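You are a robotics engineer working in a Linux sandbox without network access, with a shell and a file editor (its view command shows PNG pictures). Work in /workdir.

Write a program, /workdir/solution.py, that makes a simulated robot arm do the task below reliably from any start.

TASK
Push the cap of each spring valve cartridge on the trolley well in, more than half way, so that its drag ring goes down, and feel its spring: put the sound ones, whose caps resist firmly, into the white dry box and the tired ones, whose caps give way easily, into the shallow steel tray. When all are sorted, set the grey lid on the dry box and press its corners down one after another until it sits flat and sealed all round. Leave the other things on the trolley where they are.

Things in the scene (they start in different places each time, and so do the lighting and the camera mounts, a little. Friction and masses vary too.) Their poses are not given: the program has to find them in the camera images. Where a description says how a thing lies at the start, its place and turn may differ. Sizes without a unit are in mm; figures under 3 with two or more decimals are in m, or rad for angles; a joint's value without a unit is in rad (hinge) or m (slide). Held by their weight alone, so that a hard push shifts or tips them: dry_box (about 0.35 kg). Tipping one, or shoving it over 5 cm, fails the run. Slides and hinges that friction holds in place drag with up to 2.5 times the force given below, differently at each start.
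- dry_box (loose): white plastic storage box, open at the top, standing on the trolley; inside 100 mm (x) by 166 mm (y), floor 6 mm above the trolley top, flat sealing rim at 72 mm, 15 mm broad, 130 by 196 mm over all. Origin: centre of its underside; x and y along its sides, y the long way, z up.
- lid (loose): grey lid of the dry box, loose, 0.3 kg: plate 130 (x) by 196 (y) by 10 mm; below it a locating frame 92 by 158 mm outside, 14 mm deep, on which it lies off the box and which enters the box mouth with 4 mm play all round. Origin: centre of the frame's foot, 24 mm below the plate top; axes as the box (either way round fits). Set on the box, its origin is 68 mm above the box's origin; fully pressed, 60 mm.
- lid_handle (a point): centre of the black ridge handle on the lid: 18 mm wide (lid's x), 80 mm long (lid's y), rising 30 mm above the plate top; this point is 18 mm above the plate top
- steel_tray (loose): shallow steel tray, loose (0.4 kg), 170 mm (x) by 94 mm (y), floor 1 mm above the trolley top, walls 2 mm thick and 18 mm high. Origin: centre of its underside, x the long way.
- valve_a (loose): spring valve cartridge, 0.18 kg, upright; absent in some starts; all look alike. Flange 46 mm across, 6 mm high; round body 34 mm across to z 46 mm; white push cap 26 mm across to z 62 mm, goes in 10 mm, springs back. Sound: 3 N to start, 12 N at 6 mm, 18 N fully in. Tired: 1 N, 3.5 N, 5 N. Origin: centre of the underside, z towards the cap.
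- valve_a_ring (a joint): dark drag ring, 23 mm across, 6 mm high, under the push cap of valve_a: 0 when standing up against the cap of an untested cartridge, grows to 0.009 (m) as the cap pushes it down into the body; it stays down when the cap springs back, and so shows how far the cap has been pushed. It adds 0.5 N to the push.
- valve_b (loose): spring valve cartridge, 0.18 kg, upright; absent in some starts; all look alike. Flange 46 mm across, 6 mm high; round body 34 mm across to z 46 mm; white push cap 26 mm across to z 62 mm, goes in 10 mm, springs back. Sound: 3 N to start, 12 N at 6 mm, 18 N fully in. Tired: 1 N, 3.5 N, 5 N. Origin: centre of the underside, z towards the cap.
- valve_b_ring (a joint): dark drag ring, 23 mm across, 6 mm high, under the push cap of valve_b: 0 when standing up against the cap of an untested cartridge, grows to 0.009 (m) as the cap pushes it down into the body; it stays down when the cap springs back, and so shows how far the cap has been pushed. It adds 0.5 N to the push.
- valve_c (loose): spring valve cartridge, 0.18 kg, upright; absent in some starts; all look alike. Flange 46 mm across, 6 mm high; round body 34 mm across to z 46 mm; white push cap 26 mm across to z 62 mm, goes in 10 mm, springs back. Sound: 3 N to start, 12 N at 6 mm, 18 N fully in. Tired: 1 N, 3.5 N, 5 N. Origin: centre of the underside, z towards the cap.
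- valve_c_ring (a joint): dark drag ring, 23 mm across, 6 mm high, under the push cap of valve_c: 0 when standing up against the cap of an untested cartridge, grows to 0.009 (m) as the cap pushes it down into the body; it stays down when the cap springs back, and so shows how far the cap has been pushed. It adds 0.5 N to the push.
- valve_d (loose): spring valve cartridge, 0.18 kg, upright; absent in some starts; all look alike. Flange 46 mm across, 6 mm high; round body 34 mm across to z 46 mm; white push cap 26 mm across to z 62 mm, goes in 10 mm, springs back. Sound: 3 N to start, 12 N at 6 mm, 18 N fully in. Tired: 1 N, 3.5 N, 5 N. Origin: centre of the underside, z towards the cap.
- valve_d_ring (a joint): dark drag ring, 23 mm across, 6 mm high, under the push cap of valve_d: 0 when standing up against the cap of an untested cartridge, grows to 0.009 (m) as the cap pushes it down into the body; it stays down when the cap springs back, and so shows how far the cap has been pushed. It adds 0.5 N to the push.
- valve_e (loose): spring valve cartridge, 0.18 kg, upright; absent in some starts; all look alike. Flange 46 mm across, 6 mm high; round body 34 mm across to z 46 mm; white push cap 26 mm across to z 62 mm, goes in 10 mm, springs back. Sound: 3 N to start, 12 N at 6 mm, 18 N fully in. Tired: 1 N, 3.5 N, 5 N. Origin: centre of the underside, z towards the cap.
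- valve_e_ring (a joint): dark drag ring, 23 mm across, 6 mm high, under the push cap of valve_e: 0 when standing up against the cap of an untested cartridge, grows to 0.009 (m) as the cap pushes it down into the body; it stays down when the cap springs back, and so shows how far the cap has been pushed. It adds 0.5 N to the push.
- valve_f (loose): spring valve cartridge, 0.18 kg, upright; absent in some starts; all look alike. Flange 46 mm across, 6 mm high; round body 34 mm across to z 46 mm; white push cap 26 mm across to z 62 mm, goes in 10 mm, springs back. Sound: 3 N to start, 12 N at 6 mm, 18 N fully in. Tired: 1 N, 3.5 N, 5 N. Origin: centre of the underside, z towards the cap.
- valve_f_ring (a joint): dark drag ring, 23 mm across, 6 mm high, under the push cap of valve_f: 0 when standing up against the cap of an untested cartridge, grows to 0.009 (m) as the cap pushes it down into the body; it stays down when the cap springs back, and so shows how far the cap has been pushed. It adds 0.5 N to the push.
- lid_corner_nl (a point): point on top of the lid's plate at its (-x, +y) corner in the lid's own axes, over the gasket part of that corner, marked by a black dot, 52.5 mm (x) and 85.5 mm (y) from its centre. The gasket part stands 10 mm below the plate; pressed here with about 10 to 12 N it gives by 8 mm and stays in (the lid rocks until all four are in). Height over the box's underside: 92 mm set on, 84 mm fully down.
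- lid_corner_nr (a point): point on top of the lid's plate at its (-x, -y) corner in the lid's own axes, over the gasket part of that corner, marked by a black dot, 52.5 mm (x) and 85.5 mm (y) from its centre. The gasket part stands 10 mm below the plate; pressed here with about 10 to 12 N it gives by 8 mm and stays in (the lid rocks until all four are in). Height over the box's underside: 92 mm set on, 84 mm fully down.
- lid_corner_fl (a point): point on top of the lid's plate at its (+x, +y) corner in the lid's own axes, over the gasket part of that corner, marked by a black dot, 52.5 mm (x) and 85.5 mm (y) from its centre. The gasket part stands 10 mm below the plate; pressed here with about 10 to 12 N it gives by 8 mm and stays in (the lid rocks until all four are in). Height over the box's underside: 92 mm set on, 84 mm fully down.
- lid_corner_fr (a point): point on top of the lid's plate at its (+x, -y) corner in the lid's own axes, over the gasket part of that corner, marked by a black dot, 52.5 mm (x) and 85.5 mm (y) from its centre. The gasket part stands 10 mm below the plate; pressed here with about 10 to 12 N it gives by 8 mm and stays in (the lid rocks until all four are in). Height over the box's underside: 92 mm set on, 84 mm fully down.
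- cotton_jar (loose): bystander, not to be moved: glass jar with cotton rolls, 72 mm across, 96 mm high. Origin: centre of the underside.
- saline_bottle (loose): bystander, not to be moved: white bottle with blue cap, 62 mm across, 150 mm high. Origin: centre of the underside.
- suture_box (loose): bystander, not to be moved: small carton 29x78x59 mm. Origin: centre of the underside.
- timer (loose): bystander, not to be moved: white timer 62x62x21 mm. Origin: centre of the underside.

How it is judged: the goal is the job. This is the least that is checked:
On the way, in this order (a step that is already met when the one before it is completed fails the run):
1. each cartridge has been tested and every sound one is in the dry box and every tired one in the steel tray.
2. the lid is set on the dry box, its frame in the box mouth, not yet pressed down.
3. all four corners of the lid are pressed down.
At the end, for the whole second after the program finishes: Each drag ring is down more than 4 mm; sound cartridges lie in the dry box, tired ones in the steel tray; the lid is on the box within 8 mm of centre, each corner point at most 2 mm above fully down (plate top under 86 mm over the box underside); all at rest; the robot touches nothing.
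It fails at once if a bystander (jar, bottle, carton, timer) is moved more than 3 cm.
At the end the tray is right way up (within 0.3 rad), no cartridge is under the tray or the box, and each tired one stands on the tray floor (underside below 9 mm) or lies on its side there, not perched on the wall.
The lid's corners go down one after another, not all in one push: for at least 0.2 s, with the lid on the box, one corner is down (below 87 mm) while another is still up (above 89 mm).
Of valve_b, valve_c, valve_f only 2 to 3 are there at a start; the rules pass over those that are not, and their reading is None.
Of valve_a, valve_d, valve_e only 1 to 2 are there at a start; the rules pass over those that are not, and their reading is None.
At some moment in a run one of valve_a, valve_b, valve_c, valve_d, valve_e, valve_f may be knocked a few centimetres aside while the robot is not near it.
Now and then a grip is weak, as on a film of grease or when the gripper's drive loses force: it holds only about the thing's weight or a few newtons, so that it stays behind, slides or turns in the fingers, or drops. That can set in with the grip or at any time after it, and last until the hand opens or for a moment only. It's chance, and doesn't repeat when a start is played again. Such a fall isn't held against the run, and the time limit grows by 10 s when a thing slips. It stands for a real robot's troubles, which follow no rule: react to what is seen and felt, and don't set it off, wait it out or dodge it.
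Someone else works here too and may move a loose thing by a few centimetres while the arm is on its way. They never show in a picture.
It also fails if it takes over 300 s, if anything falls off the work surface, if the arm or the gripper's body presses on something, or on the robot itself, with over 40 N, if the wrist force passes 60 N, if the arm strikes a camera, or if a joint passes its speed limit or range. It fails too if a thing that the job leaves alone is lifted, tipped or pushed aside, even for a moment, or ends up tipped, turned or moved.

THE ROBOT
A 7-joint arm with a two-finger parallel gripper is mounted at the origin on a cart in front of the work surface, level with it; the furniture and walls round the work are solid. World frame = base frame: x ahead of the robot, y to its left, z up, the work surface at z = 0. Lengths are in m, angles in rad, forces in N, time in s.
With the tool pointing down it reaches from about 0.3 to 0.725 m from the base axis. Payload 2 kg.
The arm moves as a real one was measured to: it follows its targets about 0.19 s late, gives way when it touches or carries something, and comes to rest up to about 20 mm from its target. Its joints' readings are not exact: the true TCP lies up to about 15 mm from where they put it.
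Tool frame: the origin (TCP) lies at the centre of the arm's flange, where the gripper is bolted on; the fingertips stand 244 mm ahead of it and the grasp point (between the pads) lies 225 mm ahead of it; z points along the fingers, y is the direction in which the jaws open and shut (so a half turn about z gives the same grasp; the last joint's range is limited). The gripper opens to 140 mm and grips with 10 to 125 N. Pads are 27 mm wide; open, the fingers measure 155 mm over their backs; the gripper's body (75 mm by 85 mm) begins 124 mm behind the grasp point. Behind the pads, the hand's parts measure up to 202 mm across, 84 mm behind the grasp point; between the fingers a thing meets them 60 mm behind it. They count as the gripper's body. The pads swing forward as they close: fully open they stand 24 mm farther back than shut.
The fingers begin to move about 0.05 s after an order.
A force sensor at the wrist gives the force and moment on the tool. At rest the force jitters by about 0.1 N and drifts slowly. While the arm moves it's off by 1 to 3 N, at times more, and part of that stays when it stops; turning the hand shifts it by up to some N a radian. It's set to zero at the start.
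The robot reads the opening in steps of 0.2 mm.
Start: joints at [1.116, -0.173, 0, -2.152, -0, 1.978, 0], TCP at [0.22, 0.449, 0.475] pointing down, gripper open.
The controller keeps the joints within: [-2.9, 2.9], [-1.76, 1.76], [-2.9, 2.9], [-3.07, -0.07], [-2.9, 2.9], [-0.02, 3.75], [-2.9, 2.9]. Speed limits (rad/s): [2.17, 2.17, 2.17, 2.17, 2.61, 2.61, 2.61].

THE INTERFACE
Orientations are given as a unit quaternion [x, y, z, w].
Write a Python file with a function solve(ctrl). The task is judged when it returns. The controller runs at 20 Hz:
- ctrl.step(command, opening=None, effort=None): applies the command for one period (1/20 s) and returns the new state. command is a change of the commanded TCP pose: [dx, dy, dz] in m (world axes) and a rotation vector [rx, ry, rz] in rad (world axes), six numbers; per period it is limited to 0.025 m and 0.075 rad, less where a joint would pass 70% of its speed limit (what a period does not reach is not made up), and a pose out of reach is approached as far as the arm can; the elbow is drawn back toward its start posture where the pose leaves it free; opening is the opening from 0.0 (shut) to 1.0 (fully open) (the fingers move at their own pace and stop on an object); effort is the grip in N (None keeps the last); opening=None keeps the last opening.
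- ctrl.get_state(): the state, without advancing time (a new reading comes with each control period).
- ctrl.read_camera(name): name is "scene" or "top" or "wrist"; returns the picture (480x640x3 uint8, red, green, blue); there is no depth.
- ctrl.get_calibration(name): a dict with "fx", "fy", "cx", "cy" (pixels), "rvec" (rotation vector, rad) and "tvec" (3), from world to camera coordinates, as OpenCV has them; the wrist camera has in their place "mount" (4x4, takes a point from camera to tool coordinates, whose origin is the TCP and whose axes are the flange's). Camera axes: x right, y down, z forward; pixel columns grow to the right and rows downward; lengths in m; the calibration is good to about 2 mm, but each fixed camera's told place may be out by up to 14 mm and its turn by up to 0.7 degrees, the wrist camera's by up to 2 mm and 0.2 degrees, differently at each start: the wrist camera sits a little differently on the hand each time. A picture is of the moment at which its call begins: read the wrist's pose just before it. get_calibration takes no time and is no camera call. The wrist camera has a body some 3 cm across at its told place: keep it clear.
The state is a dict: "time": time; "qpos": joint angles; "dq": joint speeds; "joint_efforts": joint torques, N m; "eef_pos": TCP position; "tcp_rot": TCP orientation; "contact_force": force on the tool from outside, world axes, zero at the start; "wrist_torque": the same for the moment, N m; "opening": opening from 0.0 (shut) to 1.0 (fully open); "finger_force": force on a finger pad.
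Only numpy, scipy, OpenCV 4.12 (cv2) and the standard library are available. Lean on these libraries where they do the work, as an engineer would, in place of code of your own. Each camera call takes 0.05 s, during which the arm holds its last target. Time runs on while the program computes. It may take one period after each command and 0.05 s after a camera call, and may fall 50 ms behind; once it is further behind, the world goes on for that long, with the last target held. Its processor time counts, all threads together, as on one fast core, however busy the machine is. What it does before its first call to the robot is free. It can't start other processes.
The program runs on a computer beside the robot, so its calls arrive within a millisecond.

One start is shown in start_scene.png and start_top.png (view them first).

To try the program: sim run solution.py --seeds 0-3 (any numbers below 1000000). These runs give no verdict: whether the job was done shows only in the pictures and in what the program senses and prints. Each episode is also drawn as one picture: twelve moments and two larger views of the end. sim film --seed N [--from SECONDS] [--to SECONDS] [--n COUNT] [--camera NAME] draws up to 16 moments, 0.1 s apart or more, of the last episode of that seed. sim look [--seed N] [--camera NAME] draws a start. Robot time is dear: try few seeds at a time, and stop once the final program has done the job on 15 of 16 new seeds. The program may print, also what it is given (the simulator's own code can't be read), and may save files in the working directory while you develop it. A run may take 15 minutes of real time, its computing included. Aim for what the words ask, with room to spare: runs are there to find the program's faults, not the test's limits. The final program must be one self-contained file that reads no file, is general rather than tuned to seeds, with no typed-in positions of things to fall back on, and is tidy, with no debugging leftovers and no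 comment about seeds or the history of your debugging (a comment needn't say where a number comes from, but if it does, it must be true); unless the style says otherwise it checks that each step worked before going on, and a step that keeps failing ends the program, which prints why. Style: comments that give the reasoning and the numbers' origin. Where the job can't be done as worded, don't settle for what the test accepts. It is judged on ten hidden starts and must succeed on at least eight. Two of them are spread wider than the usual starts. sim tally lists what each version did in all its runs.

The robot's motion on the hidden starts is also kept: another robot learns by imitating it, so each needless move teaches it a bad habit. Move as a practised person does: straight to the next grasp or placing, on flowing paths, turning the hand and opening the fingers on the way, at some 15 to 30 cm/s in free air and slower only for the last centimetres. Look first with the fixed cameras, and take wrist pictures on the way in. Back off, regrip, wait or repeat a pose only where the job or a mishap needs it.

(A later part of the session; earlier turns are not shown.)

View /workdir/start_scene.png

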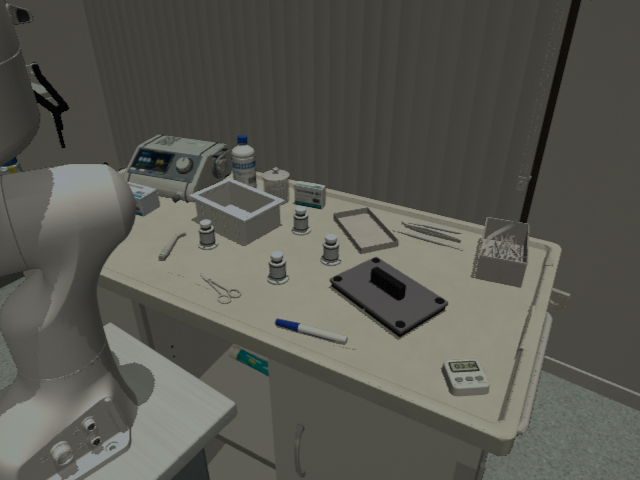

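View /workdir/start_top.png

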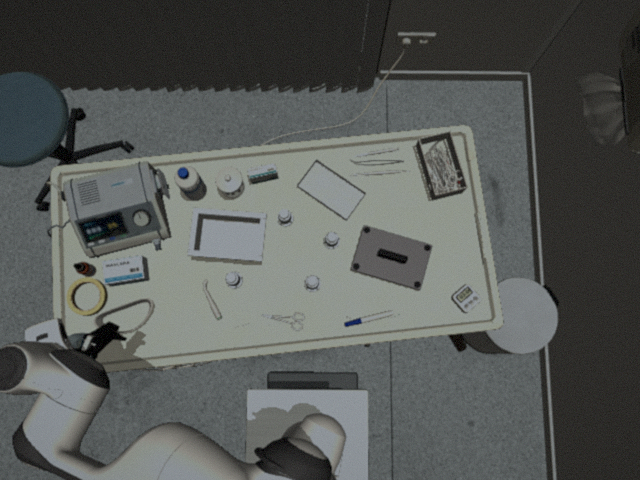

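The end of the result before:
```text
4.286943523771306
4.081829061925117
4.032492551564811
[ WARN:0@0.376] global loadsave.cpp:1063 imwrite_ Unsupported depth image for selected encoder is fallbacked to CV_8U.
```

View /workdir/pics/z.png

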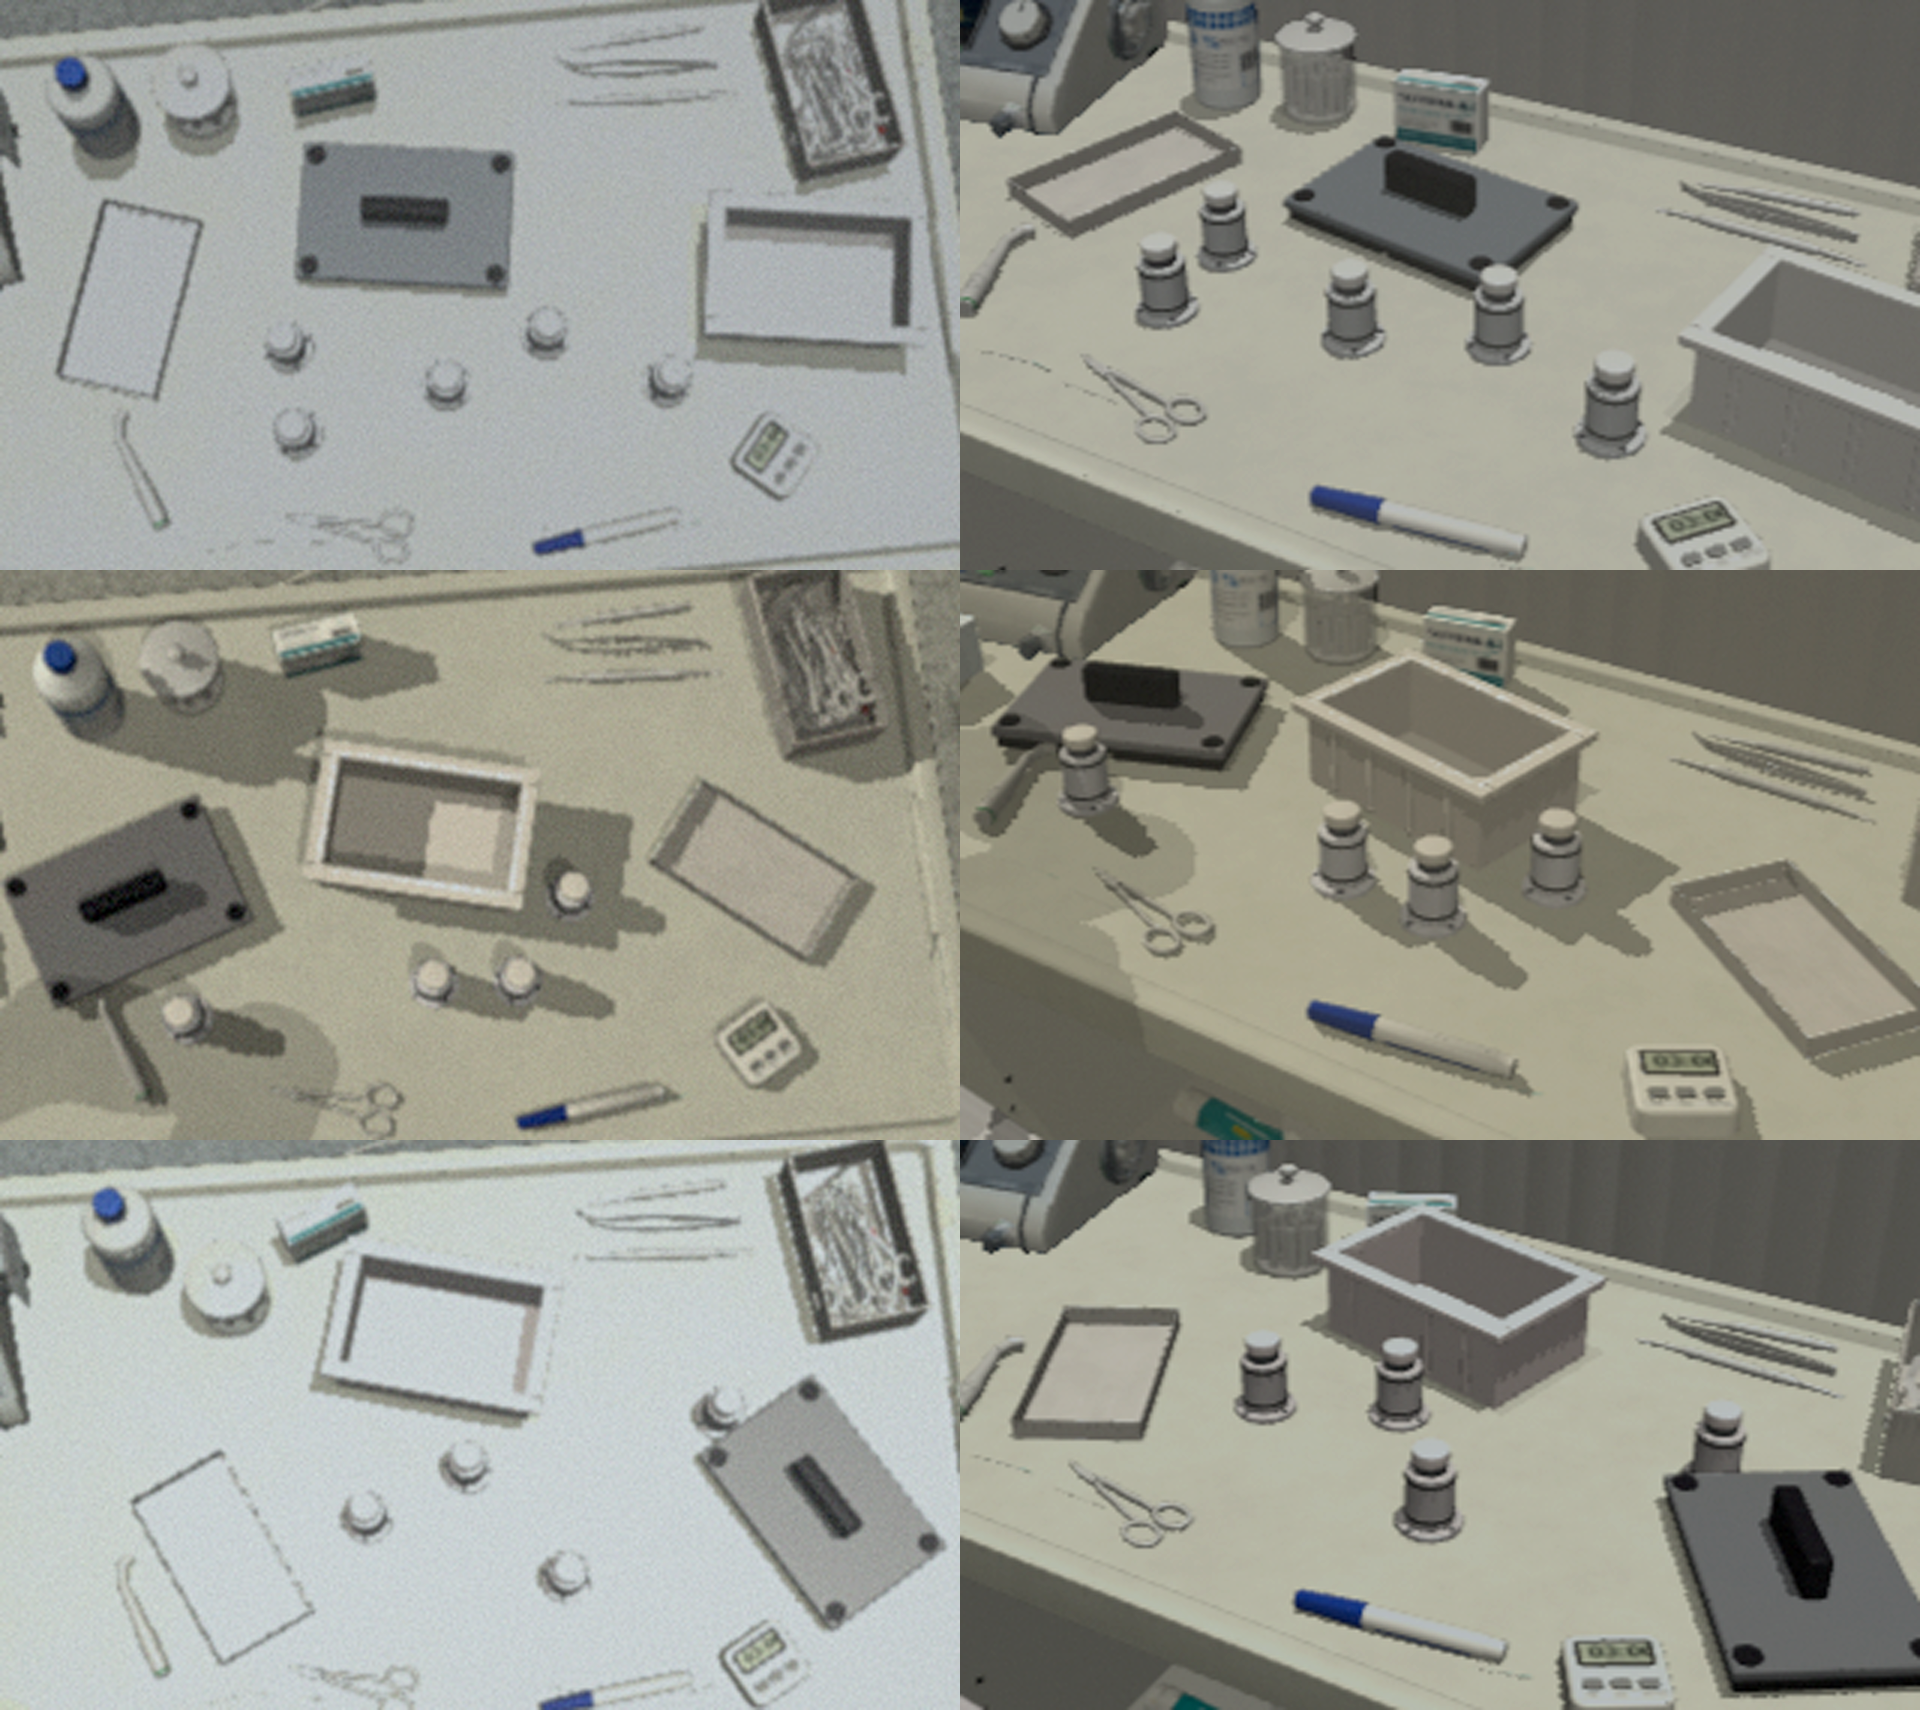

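```bash
cd /workdir; python3 - <<'E'
import pickle
for s in range(2):
    d=pickle.load(open(f'data/s{s}.pkl','rb')); print(d['cal_top']['tvec'])
E
cat > ex1.py <<'E'
import pickle, numpy as np
from scipy.spatial.transform import Rotation as R
def solve(ctrl):
    s=ctrl.get_state(); log=[]; pics=[]
    cp=s['eef_pos'].copy(); cr=R.from_quat(s['tcp_rot'])
    def down(y): return R.from_euler('z',y)*R.from_euler('x',np.pi)
    def step(p,r,o=None):
        nonlocal cp,cr
        s=ctrl.step(np.r_[p-cp,(r*cr.inv()).as_rotvec()],o); cp=p.copy();cr=r
        log.append(dict(s,cp=cp,cr=cr.as_quat())); return s
    def snap(*ns):
        for n in ns:
            s=ctrl.get_state(); pics.append((n,s,ctrl.read_camera(n)))
    def go(p,y,T,o=None,hold=20,cam=0):
        p0,r0=cp.copy(),cr; p=np.array(p); rv=(down(y)*r0.inv()).as_rotvec(); n=int(T*20)
        for i in range(1,n+1):
            u=i/n; u=u**3*(10-15*u+6*u*u)
            step(p0+u*(p-p0),R.from_rotvec(rv*u)*r0,o)
            if cam and i%cam==0: snap('wrist')
        for i in range(hold): step(cp,cr)
        snap('wrist','scene','top')
    snap('top','scene')
    go([0.50,0.0,0.47],0,2.5,0.0,cam=10)
    go([0.50,0.0,0.38],0,0.8,0.0)
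    go([0.50,0.0,0.33],0,0.8,0.5)
    go([0.52,0.22,0.40],0.3,1.5,0.25,cam=6)
    go([0.60,0.05,0.38],1.2,1.5,0.25)
    go([0.54,-0.24,0.40],-0.3,2,1.0,cam=8)
    go([0.54,-0.24,0.39],-0.3,0.5,0.5)
    go([0.545,-0.24,0.39],-0.3,0.5,0.12)
    pickle.dump(dict(log=log,pics=pics,cal={n:ctrl.get_calibration(n) for n in('top','scene','wrist')}),open('data/ex1.pkl','wb'))
E
sim run ex1.py --seeds 1; python3 -c "import matplotlib; print(matplotlib.__version__)"
python3 - <<'E'
import pickle,cv2,numpy as np
from scipy.spatial.transform import Rotation as R
np.set_printoptions(precision=1,suppress=True,linewidth=200)
d=pickle.load(open('data/ex1.pkl','rb'))
for l in d['log'][::3]:
    print('%.2f'%l['time'],l['cp']*1e3,(l['eef_pos']-l['cp'])*1e3,(R.from_quat(l['tcp_rot'])*R.from_quat(l['cr']).inv()).as_rotvec()*1e3,l['contact_force'],'%.3f'%l['opening'])
w=[p[2] for p in d['pics'] if p[0]=='wrist']; print(len(w))
w=w[3:]+[w[0]*0]*4
cv2.imwrite('pics/z.png',cv2.resize(np.vstack([np.hstack(w[i:i+4]) for i in range(0,20,4)]),None,fx=.75,fy=.75,interpolation=cv2.INTER_AREA)[...,::-1])
w=[p[2] for p in d['pics'] if p[0]=='scene'][1:]
cv2.imwrite('pics/z2.png',np.vstack([np.hstack(w[i:i+3]) for i in range(0,6,3)])[...,::-1])
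E
```

View /workdir/pics/z.png

View /workdir/pics/z2.png

```text
[-0.01271694  0.51135785  1.48251558]
[-0.01296383  0.55332751  1.48038689]
seed 1: ran (21.45 s)
  peaks (forces smoothed over 0.04 s; joint_speed as a share of its limit): {'wrist_N': 2.29, 'joint_speed': 0.58}
seed 1 drawn, picture: /workdir/pics/film_25_1.png
1 run
0.15 [219.8 449.4 473.3] [-0.  0.  0.] [ 0.  -0.   0.1] [ 0.1 -0.  -0. ] 1.000
0.30 [221.  447.4 473.2] [-1.3  2.   0. ] [-0.  0.  5.] [-0.1 -0.  -0.4] 0.751
0.45 [225.9 439.5 473.2] [-5.9  9.7 -0.1] [-0.3  0.3 23.9] [-0.4  0.4  0.2] 0.484
0.60 [236.  423.4 473.1] [-12.1  23.2  -1.6] [-2.6  3.3 55.2] [-0.5  0.8 -0. ] 0.215
0.80 [251.8 398.  472.9] [-14.1  35.7  -4.4] [-6.8 10.4 82.5] [-0.5  0.7 -0.1] 0.000
0.95 [273.1 363.8 472.6] [-20.8  51.4  -4.7] [ -5.3  16.2 119.9] [-0.9  1.5 -0.1] 0.000
1.10 [299.2 322.  472.3] [-24.5  62.1  -3.9] [ -2.7  18.3 146.6] [-1.5  1.  -0.2] 0.000
1.30 [328.6 274.8 472. ] [-17.8  53.9  -2.6] [  2.3  16.7 136.4] [ 0.1 -0.8  1.2] 0.000
1.45 [359.9 224.7 471.6] [-27.1  65.2  -1.9] [  5.5  13.8 169.1] [-0.3  1.6 -0.5] 0.000
1.60 [391.1 174.6 471.3] [-30.1  67.8  -1.9] [  6.   10.7 178.7] [-1.7  1.8 -1. ] 0.000
1.80 [420.6 127.4 470.9] [-20.9  43.1  -3.2] [ 10.   12.8 129.5] [-0.3 -1.   0.9] 0.000
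1.95 [446.6  85.6 470.6] [-30.7  43.8  -4.1] [ 16.8  15.5 139.3] [-0.7  0.5 -0.7] 0.000
2.10 [468.   51.4 470.4] [-35.3  41.1  -1.9] [ 24.    8.8 134.3] [-1.6  0.3 -0. ] 0.000
2.25 [483.8  26.  470.2] [-31.5  30.3  -0.6] [ 21.4   2.2 108. ] [-0.3 -0.  -0.3] 0.000
2.45 [493.8   9.9 470.1] [-21.   13.7  -1.6] [ 5.5  1.7 67.5] [-1.3 -1.  -0. ] 0.000
2.60 [498.7   2.  470. ] [-16.    9.7  -2.5] [-0.8  3.6 53.5] [-1.7  0.3 -0.2] 0.000
2.75 [500.   0. 470.] [-10.2   2.4  -3.1] [-2.1  4.7 31.6] [-1.3 -0.4  0.2] 0.000
2.95 [500.   0. 470.] [-6.4 -1.9 -3.4] [-3.3  5.3 16.3] [-2.  -0.1 -0.1] 0.000
3.10 [500.   0. 470.] [-6.  -1.  -3.2] [-3.8  5.2 15.3] [-2.2  0.3  0.1] 0.000
3.25 [500.   0. 470.] [-6.1 -0.3 -2.9] [-4.3  4.7 14. ] [-1.6  0.3 -0.1] 0.000
3.40 [500.   0. 470.] [-6.2 -0.2 -2.7] [-4.8  4.5 11.5] [-2.   0.2  0.3] 0.000
3.55 [500.   0. 470.] [-6.2 -0.2 -2.7] [-5.3  4.6  8.9] [-1.7  0.4  0.1] 0.000
3.70 [500.   0. 470.] [-6.2 -0.1 -2.7] [-5.9  4.7  6.7] [-1.8  0.2 -0.2] 0.000
3.85 [500.   0. 470.] [-6.2  0.1 -2.7] [-6.4  4.9  4.7] [-1.8  0.6 -0.2] 0.000
4.15 [500.    0.  465.6] [-6.2  0.2  1.6] [-7.3  5.2  2.1] [-1.8  0.4 -0.2] 0.000
4.30 [500.    0.  445.2] [-5.5  0.2 20.7] [-7.5  5.4  0.2] [-2.3  0.4  0.6] 0.000
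4.45 [500.    0.  414.6] [-2.5  0.6 40.4] [-7.9  1.  -3.6] [-1.8 -0.3  1.9] 0.000
4.60 [500.    0.  389.3] [-0.7  1.1 38.1] [-9.5  1.7 -7.7] [-1.1 -0.3  1.1] 0.000
4.75 [500.    0.  380.2] [-0.2  1.6 16.3] [-13.    9.1 -11.2] [-1.4  0.3 -0.5] 0.000
4.90 [500.   0. 380.] [ 0.2  1.8 -1.1] [-15.9  16.3 -12.3] [-2.   0.1 -1. ] 0.000
5.05 [500.   0. 380.] [ 0.7  1.7 -3.4] [-15.9  15.8 -13. ] [-1.9 -0.   0.3] 0.000
5.20 [500.   0. 380.] [ 0.8  1.4 -3.2] [-15.4  14.3 -13.4] [-1.7  0.2  0.1] 0.000
5.35 [500.   0. 380.] [ 0.8  1.4 -3.1] [-15.3  14.1 -13.5] [-1.8  0.2  0.3] 0.000
5.50 [500.   0. 380.] [ 0.8  1.4 -3.1] [-15.2  13.9 -13.5] [-1.7  0.   0.4] 0.000
5.65 [500.   0. 380.] [ 0.8  1.4 -3. ] [-15.1  13.8 -13.5] [-1.9  0.2  0.3] 0.000
5.80 [500.   0. 380.] [ 0.8  1.4 -3. ] [-15.   13.7 -13.5] [-1.8  0.2  0.4] 0.000
6.10 [500.    0.  377.6] [ 0.8  1.4 -0.5] [-14.9  13.7 -13.5] [-2.   0.2  0.6] 0.160
6.25 [500.    0.  366.2] [ 0.9  1.4 10.8] [-14.4  12.1 -13.5] [-2.   0.4  1. ] 0.428
6.40 [500.    0.  349.2] [ 0.   1.4 22.9] [-12.9   6.8 -13.3] [-2.1  0.5  1.4] 0.500
6.55 [500.    0.  335.2] [-1.   1.5 22.7] [-12.4   5.2 -12.9] [-1.7  0.9  0.7] 0.500
6.70 [500.    0.  330.1] [-1.2  1.5 10.6] [-13.4   8.8 -12.5] [-2.7 -0.8 -0.1] 0.500
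6.85 [500.   0. 330.] [-0.6  1.6  0.4] [-14.8  13.1 -12.4] [-1.8  0.5 -0.9] 0.500
7.00 [500.   0. 330.] [-0.1  1.6 -1.4] [-14.9  13.3 -12.6] [-1.4  0.3  0.5] 0.500
7.15 [500.   0. 330.] [-0.   1.5 -1.3] [-14.7  12.3 -12.7] [-1.5  0.1  0.2] 0.500
7.30 [500.   0. 330.] [-0.   1.5 -1.3] [-14.7  12.2 -12.7] [-1.6 -0.  -0.1] 0.500
7.45 [500.   0. 330.] [-0.   1.5 -1.3] [-14.6  12.2 -12.7] [-1.5 -0.   0.1] 0.500
7.60 [500.   0. 330.] [-0.   1.5 -1.2] [-14.6  12.2 -12.7] [-1.6  0.1  0.2] 0.500
7.75 [500.   0. 330.] [-0.   1.5 -1.3] [-14.6  12.2 -12.7] [-1.6 -0.2  0.2] 0.500
8.05 [500.2   1.9 330.6] [-0.2 -0.4 -1.8] [-14.6  12.2 -15.3] [-1.6  0.1  0.2] 0.340
8.20 [501.2  12.7 334.1] [ -1.2 -10.1  -5.3] [-14.6  12.  -27.7] [-1.5 -0.1  0. ] 0.251
8.40 [503.3  35.9 341.4] [ -3.3 -23.8 -12.6] [-13.8  11.4 -41.4] [-1.7 -0.6 -0.1] 0.251
8.55 [506.3  69.8 352.2] [ -4.7 -42.3 -20.2] [-12.3   3.6 -58.6] [-2.2 -1.  -0.3] 0.251
8.75 [510. 110. 365.] [ -4.1 -45.4 -22.1] [ -5.8 -12.8 -45.7] [-1.2 -0.5 -0.3] 0.251
8.90 [513.7 150.2 377.8] [ -6.1 -53.1 -23.3] [ -3.5 -15.8 -48. ] [-1.9 -1.6 -1.3] 0.251
9.10 [516.7 184.1 388.6] [ -9.3 -38.6 -14. ] [ -0.1 -23.4 -29.7] [-1.8 -0.2  0. ] 0.251
9.25 [518.8 207.3 395.9] [-10.7 -33.7 -10.4] [  2.4 -24.6 -20.9] [-1.   0.2  0.5] 0.251
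9.45 [519.8 218.1 399.4] [ -8.7 -15.7  -5.2] [  6.1 -23.6   2.5] [-1.4  0.7  0.2] 0.251
9.60 [520. 220. 400.] [-6.3 -7.9 -3.8] [  7.1 -20.9  14. ] [-1.2  0.6  0.3] 0.251
9.80 [520. 220. 400.] [-4.2 -4.3 -3.5] [  7.4 -18.8  18.6] [-1.6 -0.2  0.4] 0.251
9.95 [520. 220. 400.] [-3.8 -4.1 -3.7] [  7.3 -17.9  18.6] [-1.7 -0.2  0. ] 0.251
10.10 [520. 220. 400.] [-3.9 -3.8 -3.7] [  7.2 -17.8  19.2] [-1.5 -0.2 -0. ] 0.251
10.25 [520. 220. 400.] [-4.  -3.5 -3.7] [  7.  -17.9  19.8] [-1.3 -0.4  0.1] 0.251
10.40 [520. 220. 400.] [-4.  -3.5 -3.7] [  6.7 -18.   19.8] [-1.3 -0.2  0. ] 0.251
10.55 [520. 220. 400.] [-4.  -3.5 -3.7] [  6.4 -18.1  19.7] [-1.1 -0.2  0.1] 0.251
10.85 [520.  219.9 400. ] [-4.  -3.4 -3.7] [  5.9 -18.3  19.3] [-1.3 -0.2  0.1] 0.251
11.00 [521.5 216.7 399.6] [-5.5 -0.3 -3.3] [  5.9 -18.2   2.3] [-1.2 -0.4  0.1] 0.251
11.15 [526.9 205.3 398.3] [-10.3   9.8  -2. ] [  6.1 -18.1 -60.4] [-1.2  0.2 -0.3] 0.251
11.30 [536.8 184.3 395.8] [-17.2  23.7  -0.2] [   5.3  -17.3 -133.7] [-1.7  1.1  0.1] 0.251
11.45 [550.1 156.  392.5] [-23.1  35.5   1.4] [   2.7  -15.7 -188.9] [-1.2  0.4 -0.1] 0.251
11.60 [565.  124.4 388.8] [-25.8  40.2   2.4] [  -0.5  -13.6 -220.5] [-2.   0.7 -0.2] 0.251
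11.75 [579.1  94.5 385.2] [-25.4  37.1   2.6] [  -4.   -11.8 -221.6] [-0.5 -0.2  0.2] 0.251
11.90 [590.3  70.7 382.4] [-22.4  28.8   1.7] [  -7.4  -10.6 -191.1] [-0.4  0.   1.1] 0.251
12.05 [597.2  56.  380.7] [-17.4  17.8  -0.2] [  -8.7   -9.8 -137.5] [ 0.7 -0.7  0. ] 0.251
12.20 [599.8  50.5 380.1] [-11.5   7.1  -2.3] [ -9.1  -9.6 -77.1] [ 0.3 -0.1  0.2] 0.251
12.35 [600.  50. 380.] [-7.1  1.  -3.8] [ -9.5  -9.7 -34.4] [ 0.6 -0.6 -0.2] 0.251
12.50 [600.  50. 380.] [-5.7  0.6 -4.1] [ -9.7 -10.3 -20.1] [0.1 0.1 0.4] 0.251
12.65 [600.  50. 380.] [-5.5  0.6 -3.8] [ -9.6 -11.1 -16.6] [0.  0.7 0.7] 0.251
12.80 [600.  50. 380.] [-5.4  0.6 -3.7] [ -9.6 -11.3 -15.8] [-0.1  0.7  0.5] 0.251
12.95 [600.  50. 380.] [-5.4  0.6 -3.7] [ -9.6 -11.3 -15.6] [-0.2  0.5  0.7] 0.251
13.10 [600.  50. 380.] [-5.4  0.6 -3.7] [ -9.6 -11.3 -15.6] [-0.   0.3  0.4] 0.251
13.25 [600.  50. 380.] [-5.4  0.6 -3.7] [ -9.6 -11.3 -15.6] [-0.   0.5  0.4] 0.251
13.55 [599.9  49.7 380. ] [-5.3  0.9 -3.7] [ -9.6 -11.3 -13.9] [0.  0.4 0.5] 0.321
13.70 [599.   45.3 380.3] [-4.4  5.2 -4. ] [ -9.7 -11.2   8.5] [-0.2  0.6  0.5] 0.588
13.85 [596.5  33.2 381.2] [-1.8 15.4 -4.9] [ -9.1 -10.8  67.1] [ 0.1  1.3 -0. ] 0.857
14.05 [592.1  11.8 382.6] [ 3.6 24.1 -6.3] [ -6.2 -10.3 137. ] [0.3 0.6 0.6] 1.000
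14.20 [585.9 -18.2 384.7] [10.5 36.9 -8.3] [ -7.6  -9.6 205. ] [0.5 1.4 0.9] 1.000
14.40 [578.3 -54.8 387.2] [ 16.2  33.9 -10.2] [-11.4  -7.2 201.5] [-0.  -0.   0.5] 1.000
14.55 [570. -95. 390.] [ 19.3  42.8 -10.8] [-12.7  -6.1 267.6] [-0.7  1.1 -0.2] 1.000
14.70 [ 561.7 -135.2  392.8] [ 20.1  47.8 -10.5] [-15.3  -5.3 289. ] [ 0.   0.6 -0.3] 1.000
14.90 [ 554.1 -171.8  395.3] [15.1 31.  -8.6] [-17.8  -5.7 226.6] [-1.3 -1.6  0.3] 1.000
15.05 [ 547.9 -201.8  397.4] [12.9 31.7 -9.1] [-17.4  -6.1 226.2] [-1.5  0.5  0.3] 1.000
15.20 [ 543.5 -223.2  398.8] [  8.3  26.1 -10.1] [-17.7  -6.3 184.2] [-1.9 -0.6 -1.2] 1.000
15.40 [ 541.  -235.3  399.7] [ 1.2 11.1 -8.8] [-16.7  -8.  108. ] [-1.9 -0.3  0.1] 1.000
15.55 [ 540.1 -239.7  400. ] [-1.   6.1 -7.1] [-16.3  -9.6  68.6] [-2.5  0.2 -0.1] 1.000
15.75 [ 540. -240.  400.] [-2.9  0.4 -5.6] [-16.6 -10.7  32.8] [-2.6  0.6 -0.3] 1.000
15.90 [ 540. -240.  400.] [-3.1 -0.2 -5.5] [-16.  -10.9  26.2] [-2.4  0.5 -0.3] 1.000
16.05 [ 540. -240.  400.] [-2.7  0.5 -5.7] [-14.4 -11.3  24.7] [-2.6  0.4  0. ] 1.000
16.20 [ 540. -240.  400.] [-2.5  0.8 -5.8] [-12.7 -11.8  24.1] [-2.7  0.2  0.1] 1.000
16.35 [ 540. -240.  400.] [-2.5  0.7 -5.9] [-11.2 -12.5  23.5] [-2.5  0.1  0.1] 1.000
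16.50 [ 540. -240.  400.] [-2.4  0.6 -6. ] [ -9.8 -13.1  23. ] [-2.5  0.1  0. ] 1.000
16.65 [ 540. -240.  400.] [-2.4  0.6 -6. ] [ -8.4 -13.6  22.6] [-2.4  0.3  0.2] 1.000
16.95 [ 540.  -240.   399.4] [-2.2  0.5 -5.5] [ -6.6 -14.5  22.1] [-2.7  0.  -0.1] 0.930
17.10 [ 540. -240.  395.] [-2.2  0.6 -1.1] [ -5.8 -14.8  21.9] [-2.5  0.3 -0.1] 0.661
17.25 [ 540.  -240.   390.6] [-2.1  0.7  2.8] [ -4.5 -14.6  21.7] [-2.5  0.4  0.3] 0.500
17.40 [ 540. -240.  390.] [-1.9  0.5  1. ] [ -2.2 -11.   21.5] [-2.2  0.  -0.1] 0.500
17.55 [ 540. -240.  390.] [-1.7  0.4 -1.3] [-0.  -7.7 21.2] [-2.1  0.3 -0.2] 0.500
17.70 [ 540. -240.  390.] [-1.7  0.4 -1.8] [ 1.2 -7.4 21. ] [-2.1  0.5  0. ] 0.500
17.85 [ 540. -240.  390.] [-1.6  0.4 -1.9] [ 2.2 -7.7 20.7] [-2.   0.6  0.2] 0.500
18.00 [ 540. -240.  390.] [-1.6  0.4 -2. ] [ 3.2 -8.  20.4] [-2.2  0.6  0.2] 0.500
18.15 [ 540. -240.  390.] [-1.6  0.5 -2.1] [ 4.1 -8.2 20.1] [-2.2  0.4 -0. ] 0.500
18.30 [ 540. -240.  390.] [-1.6  0.5 -2.1] [ 4.9 -8.5 19.9] [-2.1  0.3  0.1] 0.500
18.60 [ 540.3 -240.   390. ] [-1.9  0.4 -2.2] [ 6.1 -8.9 19.6] [-2.4  0.2  0.1] 0.430
18.75 [ 542.5 -240.   390. ] [-4.1  0.5 -2.2] [ 6.6 -9.1 19.4] [-2.2 -0.   0.3] 0.161
18.90 [ 544.7 -240.   390. ] [-6.   1.1 -2.3] [ 7.3 -9.3 19.3] [-2.2 -0.2  0.4] 0.121
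19.05 [ 545. -240.  390.] [-5.8  2.1 -2.4] [ 8.1 -9.3 19.4] [-2.1  0.1 -0.1] 0.121
19.20 [ 545. -240.  390.] [-5.5  2.5 -2.7] [ 8.8 -9.4 19.3] [-2.2 -0.1  0.2] 0.121
19.35 [ 545. -240.  390.] [-5.4  2.4 -2.7] [ 9.4 -9.6 19.1] [-2.1 -0.  -0. ] 0.121
19.50 [ 545. -240.  390.] [-5.4  2.2 -2.7] [ 9.9 -9.8 18.8] [-2.2 -0.2  0.2] 0.121
19.65 [ 545. -240.  390.] [-5.4  2.2 -2.7] [ 10.4 -10.1  18.7] [-2.  -0.2  0. ] 0.121
19.80 [ 545. -240.  390.] [-5.4  2.3 -2.7] [ 10.9 -10.3  18.5] [-2.1 -0.4  0.1] 0.121
19.95 [ 545. -240.  390.] [-5.4  2.3 -2.8] [ 11.3 -10.4  18.4] [-2.2 -0.2 -0. ] 0.121
23
Traceback (most recent call last):
  File "<string>", line 1, in <module>
    import matplotlib; print(matplotlib.__version__)
    ^^^^^^^^^^^^^^^^^
ModuleNotFoundError: No module named 'matplotlib'
```

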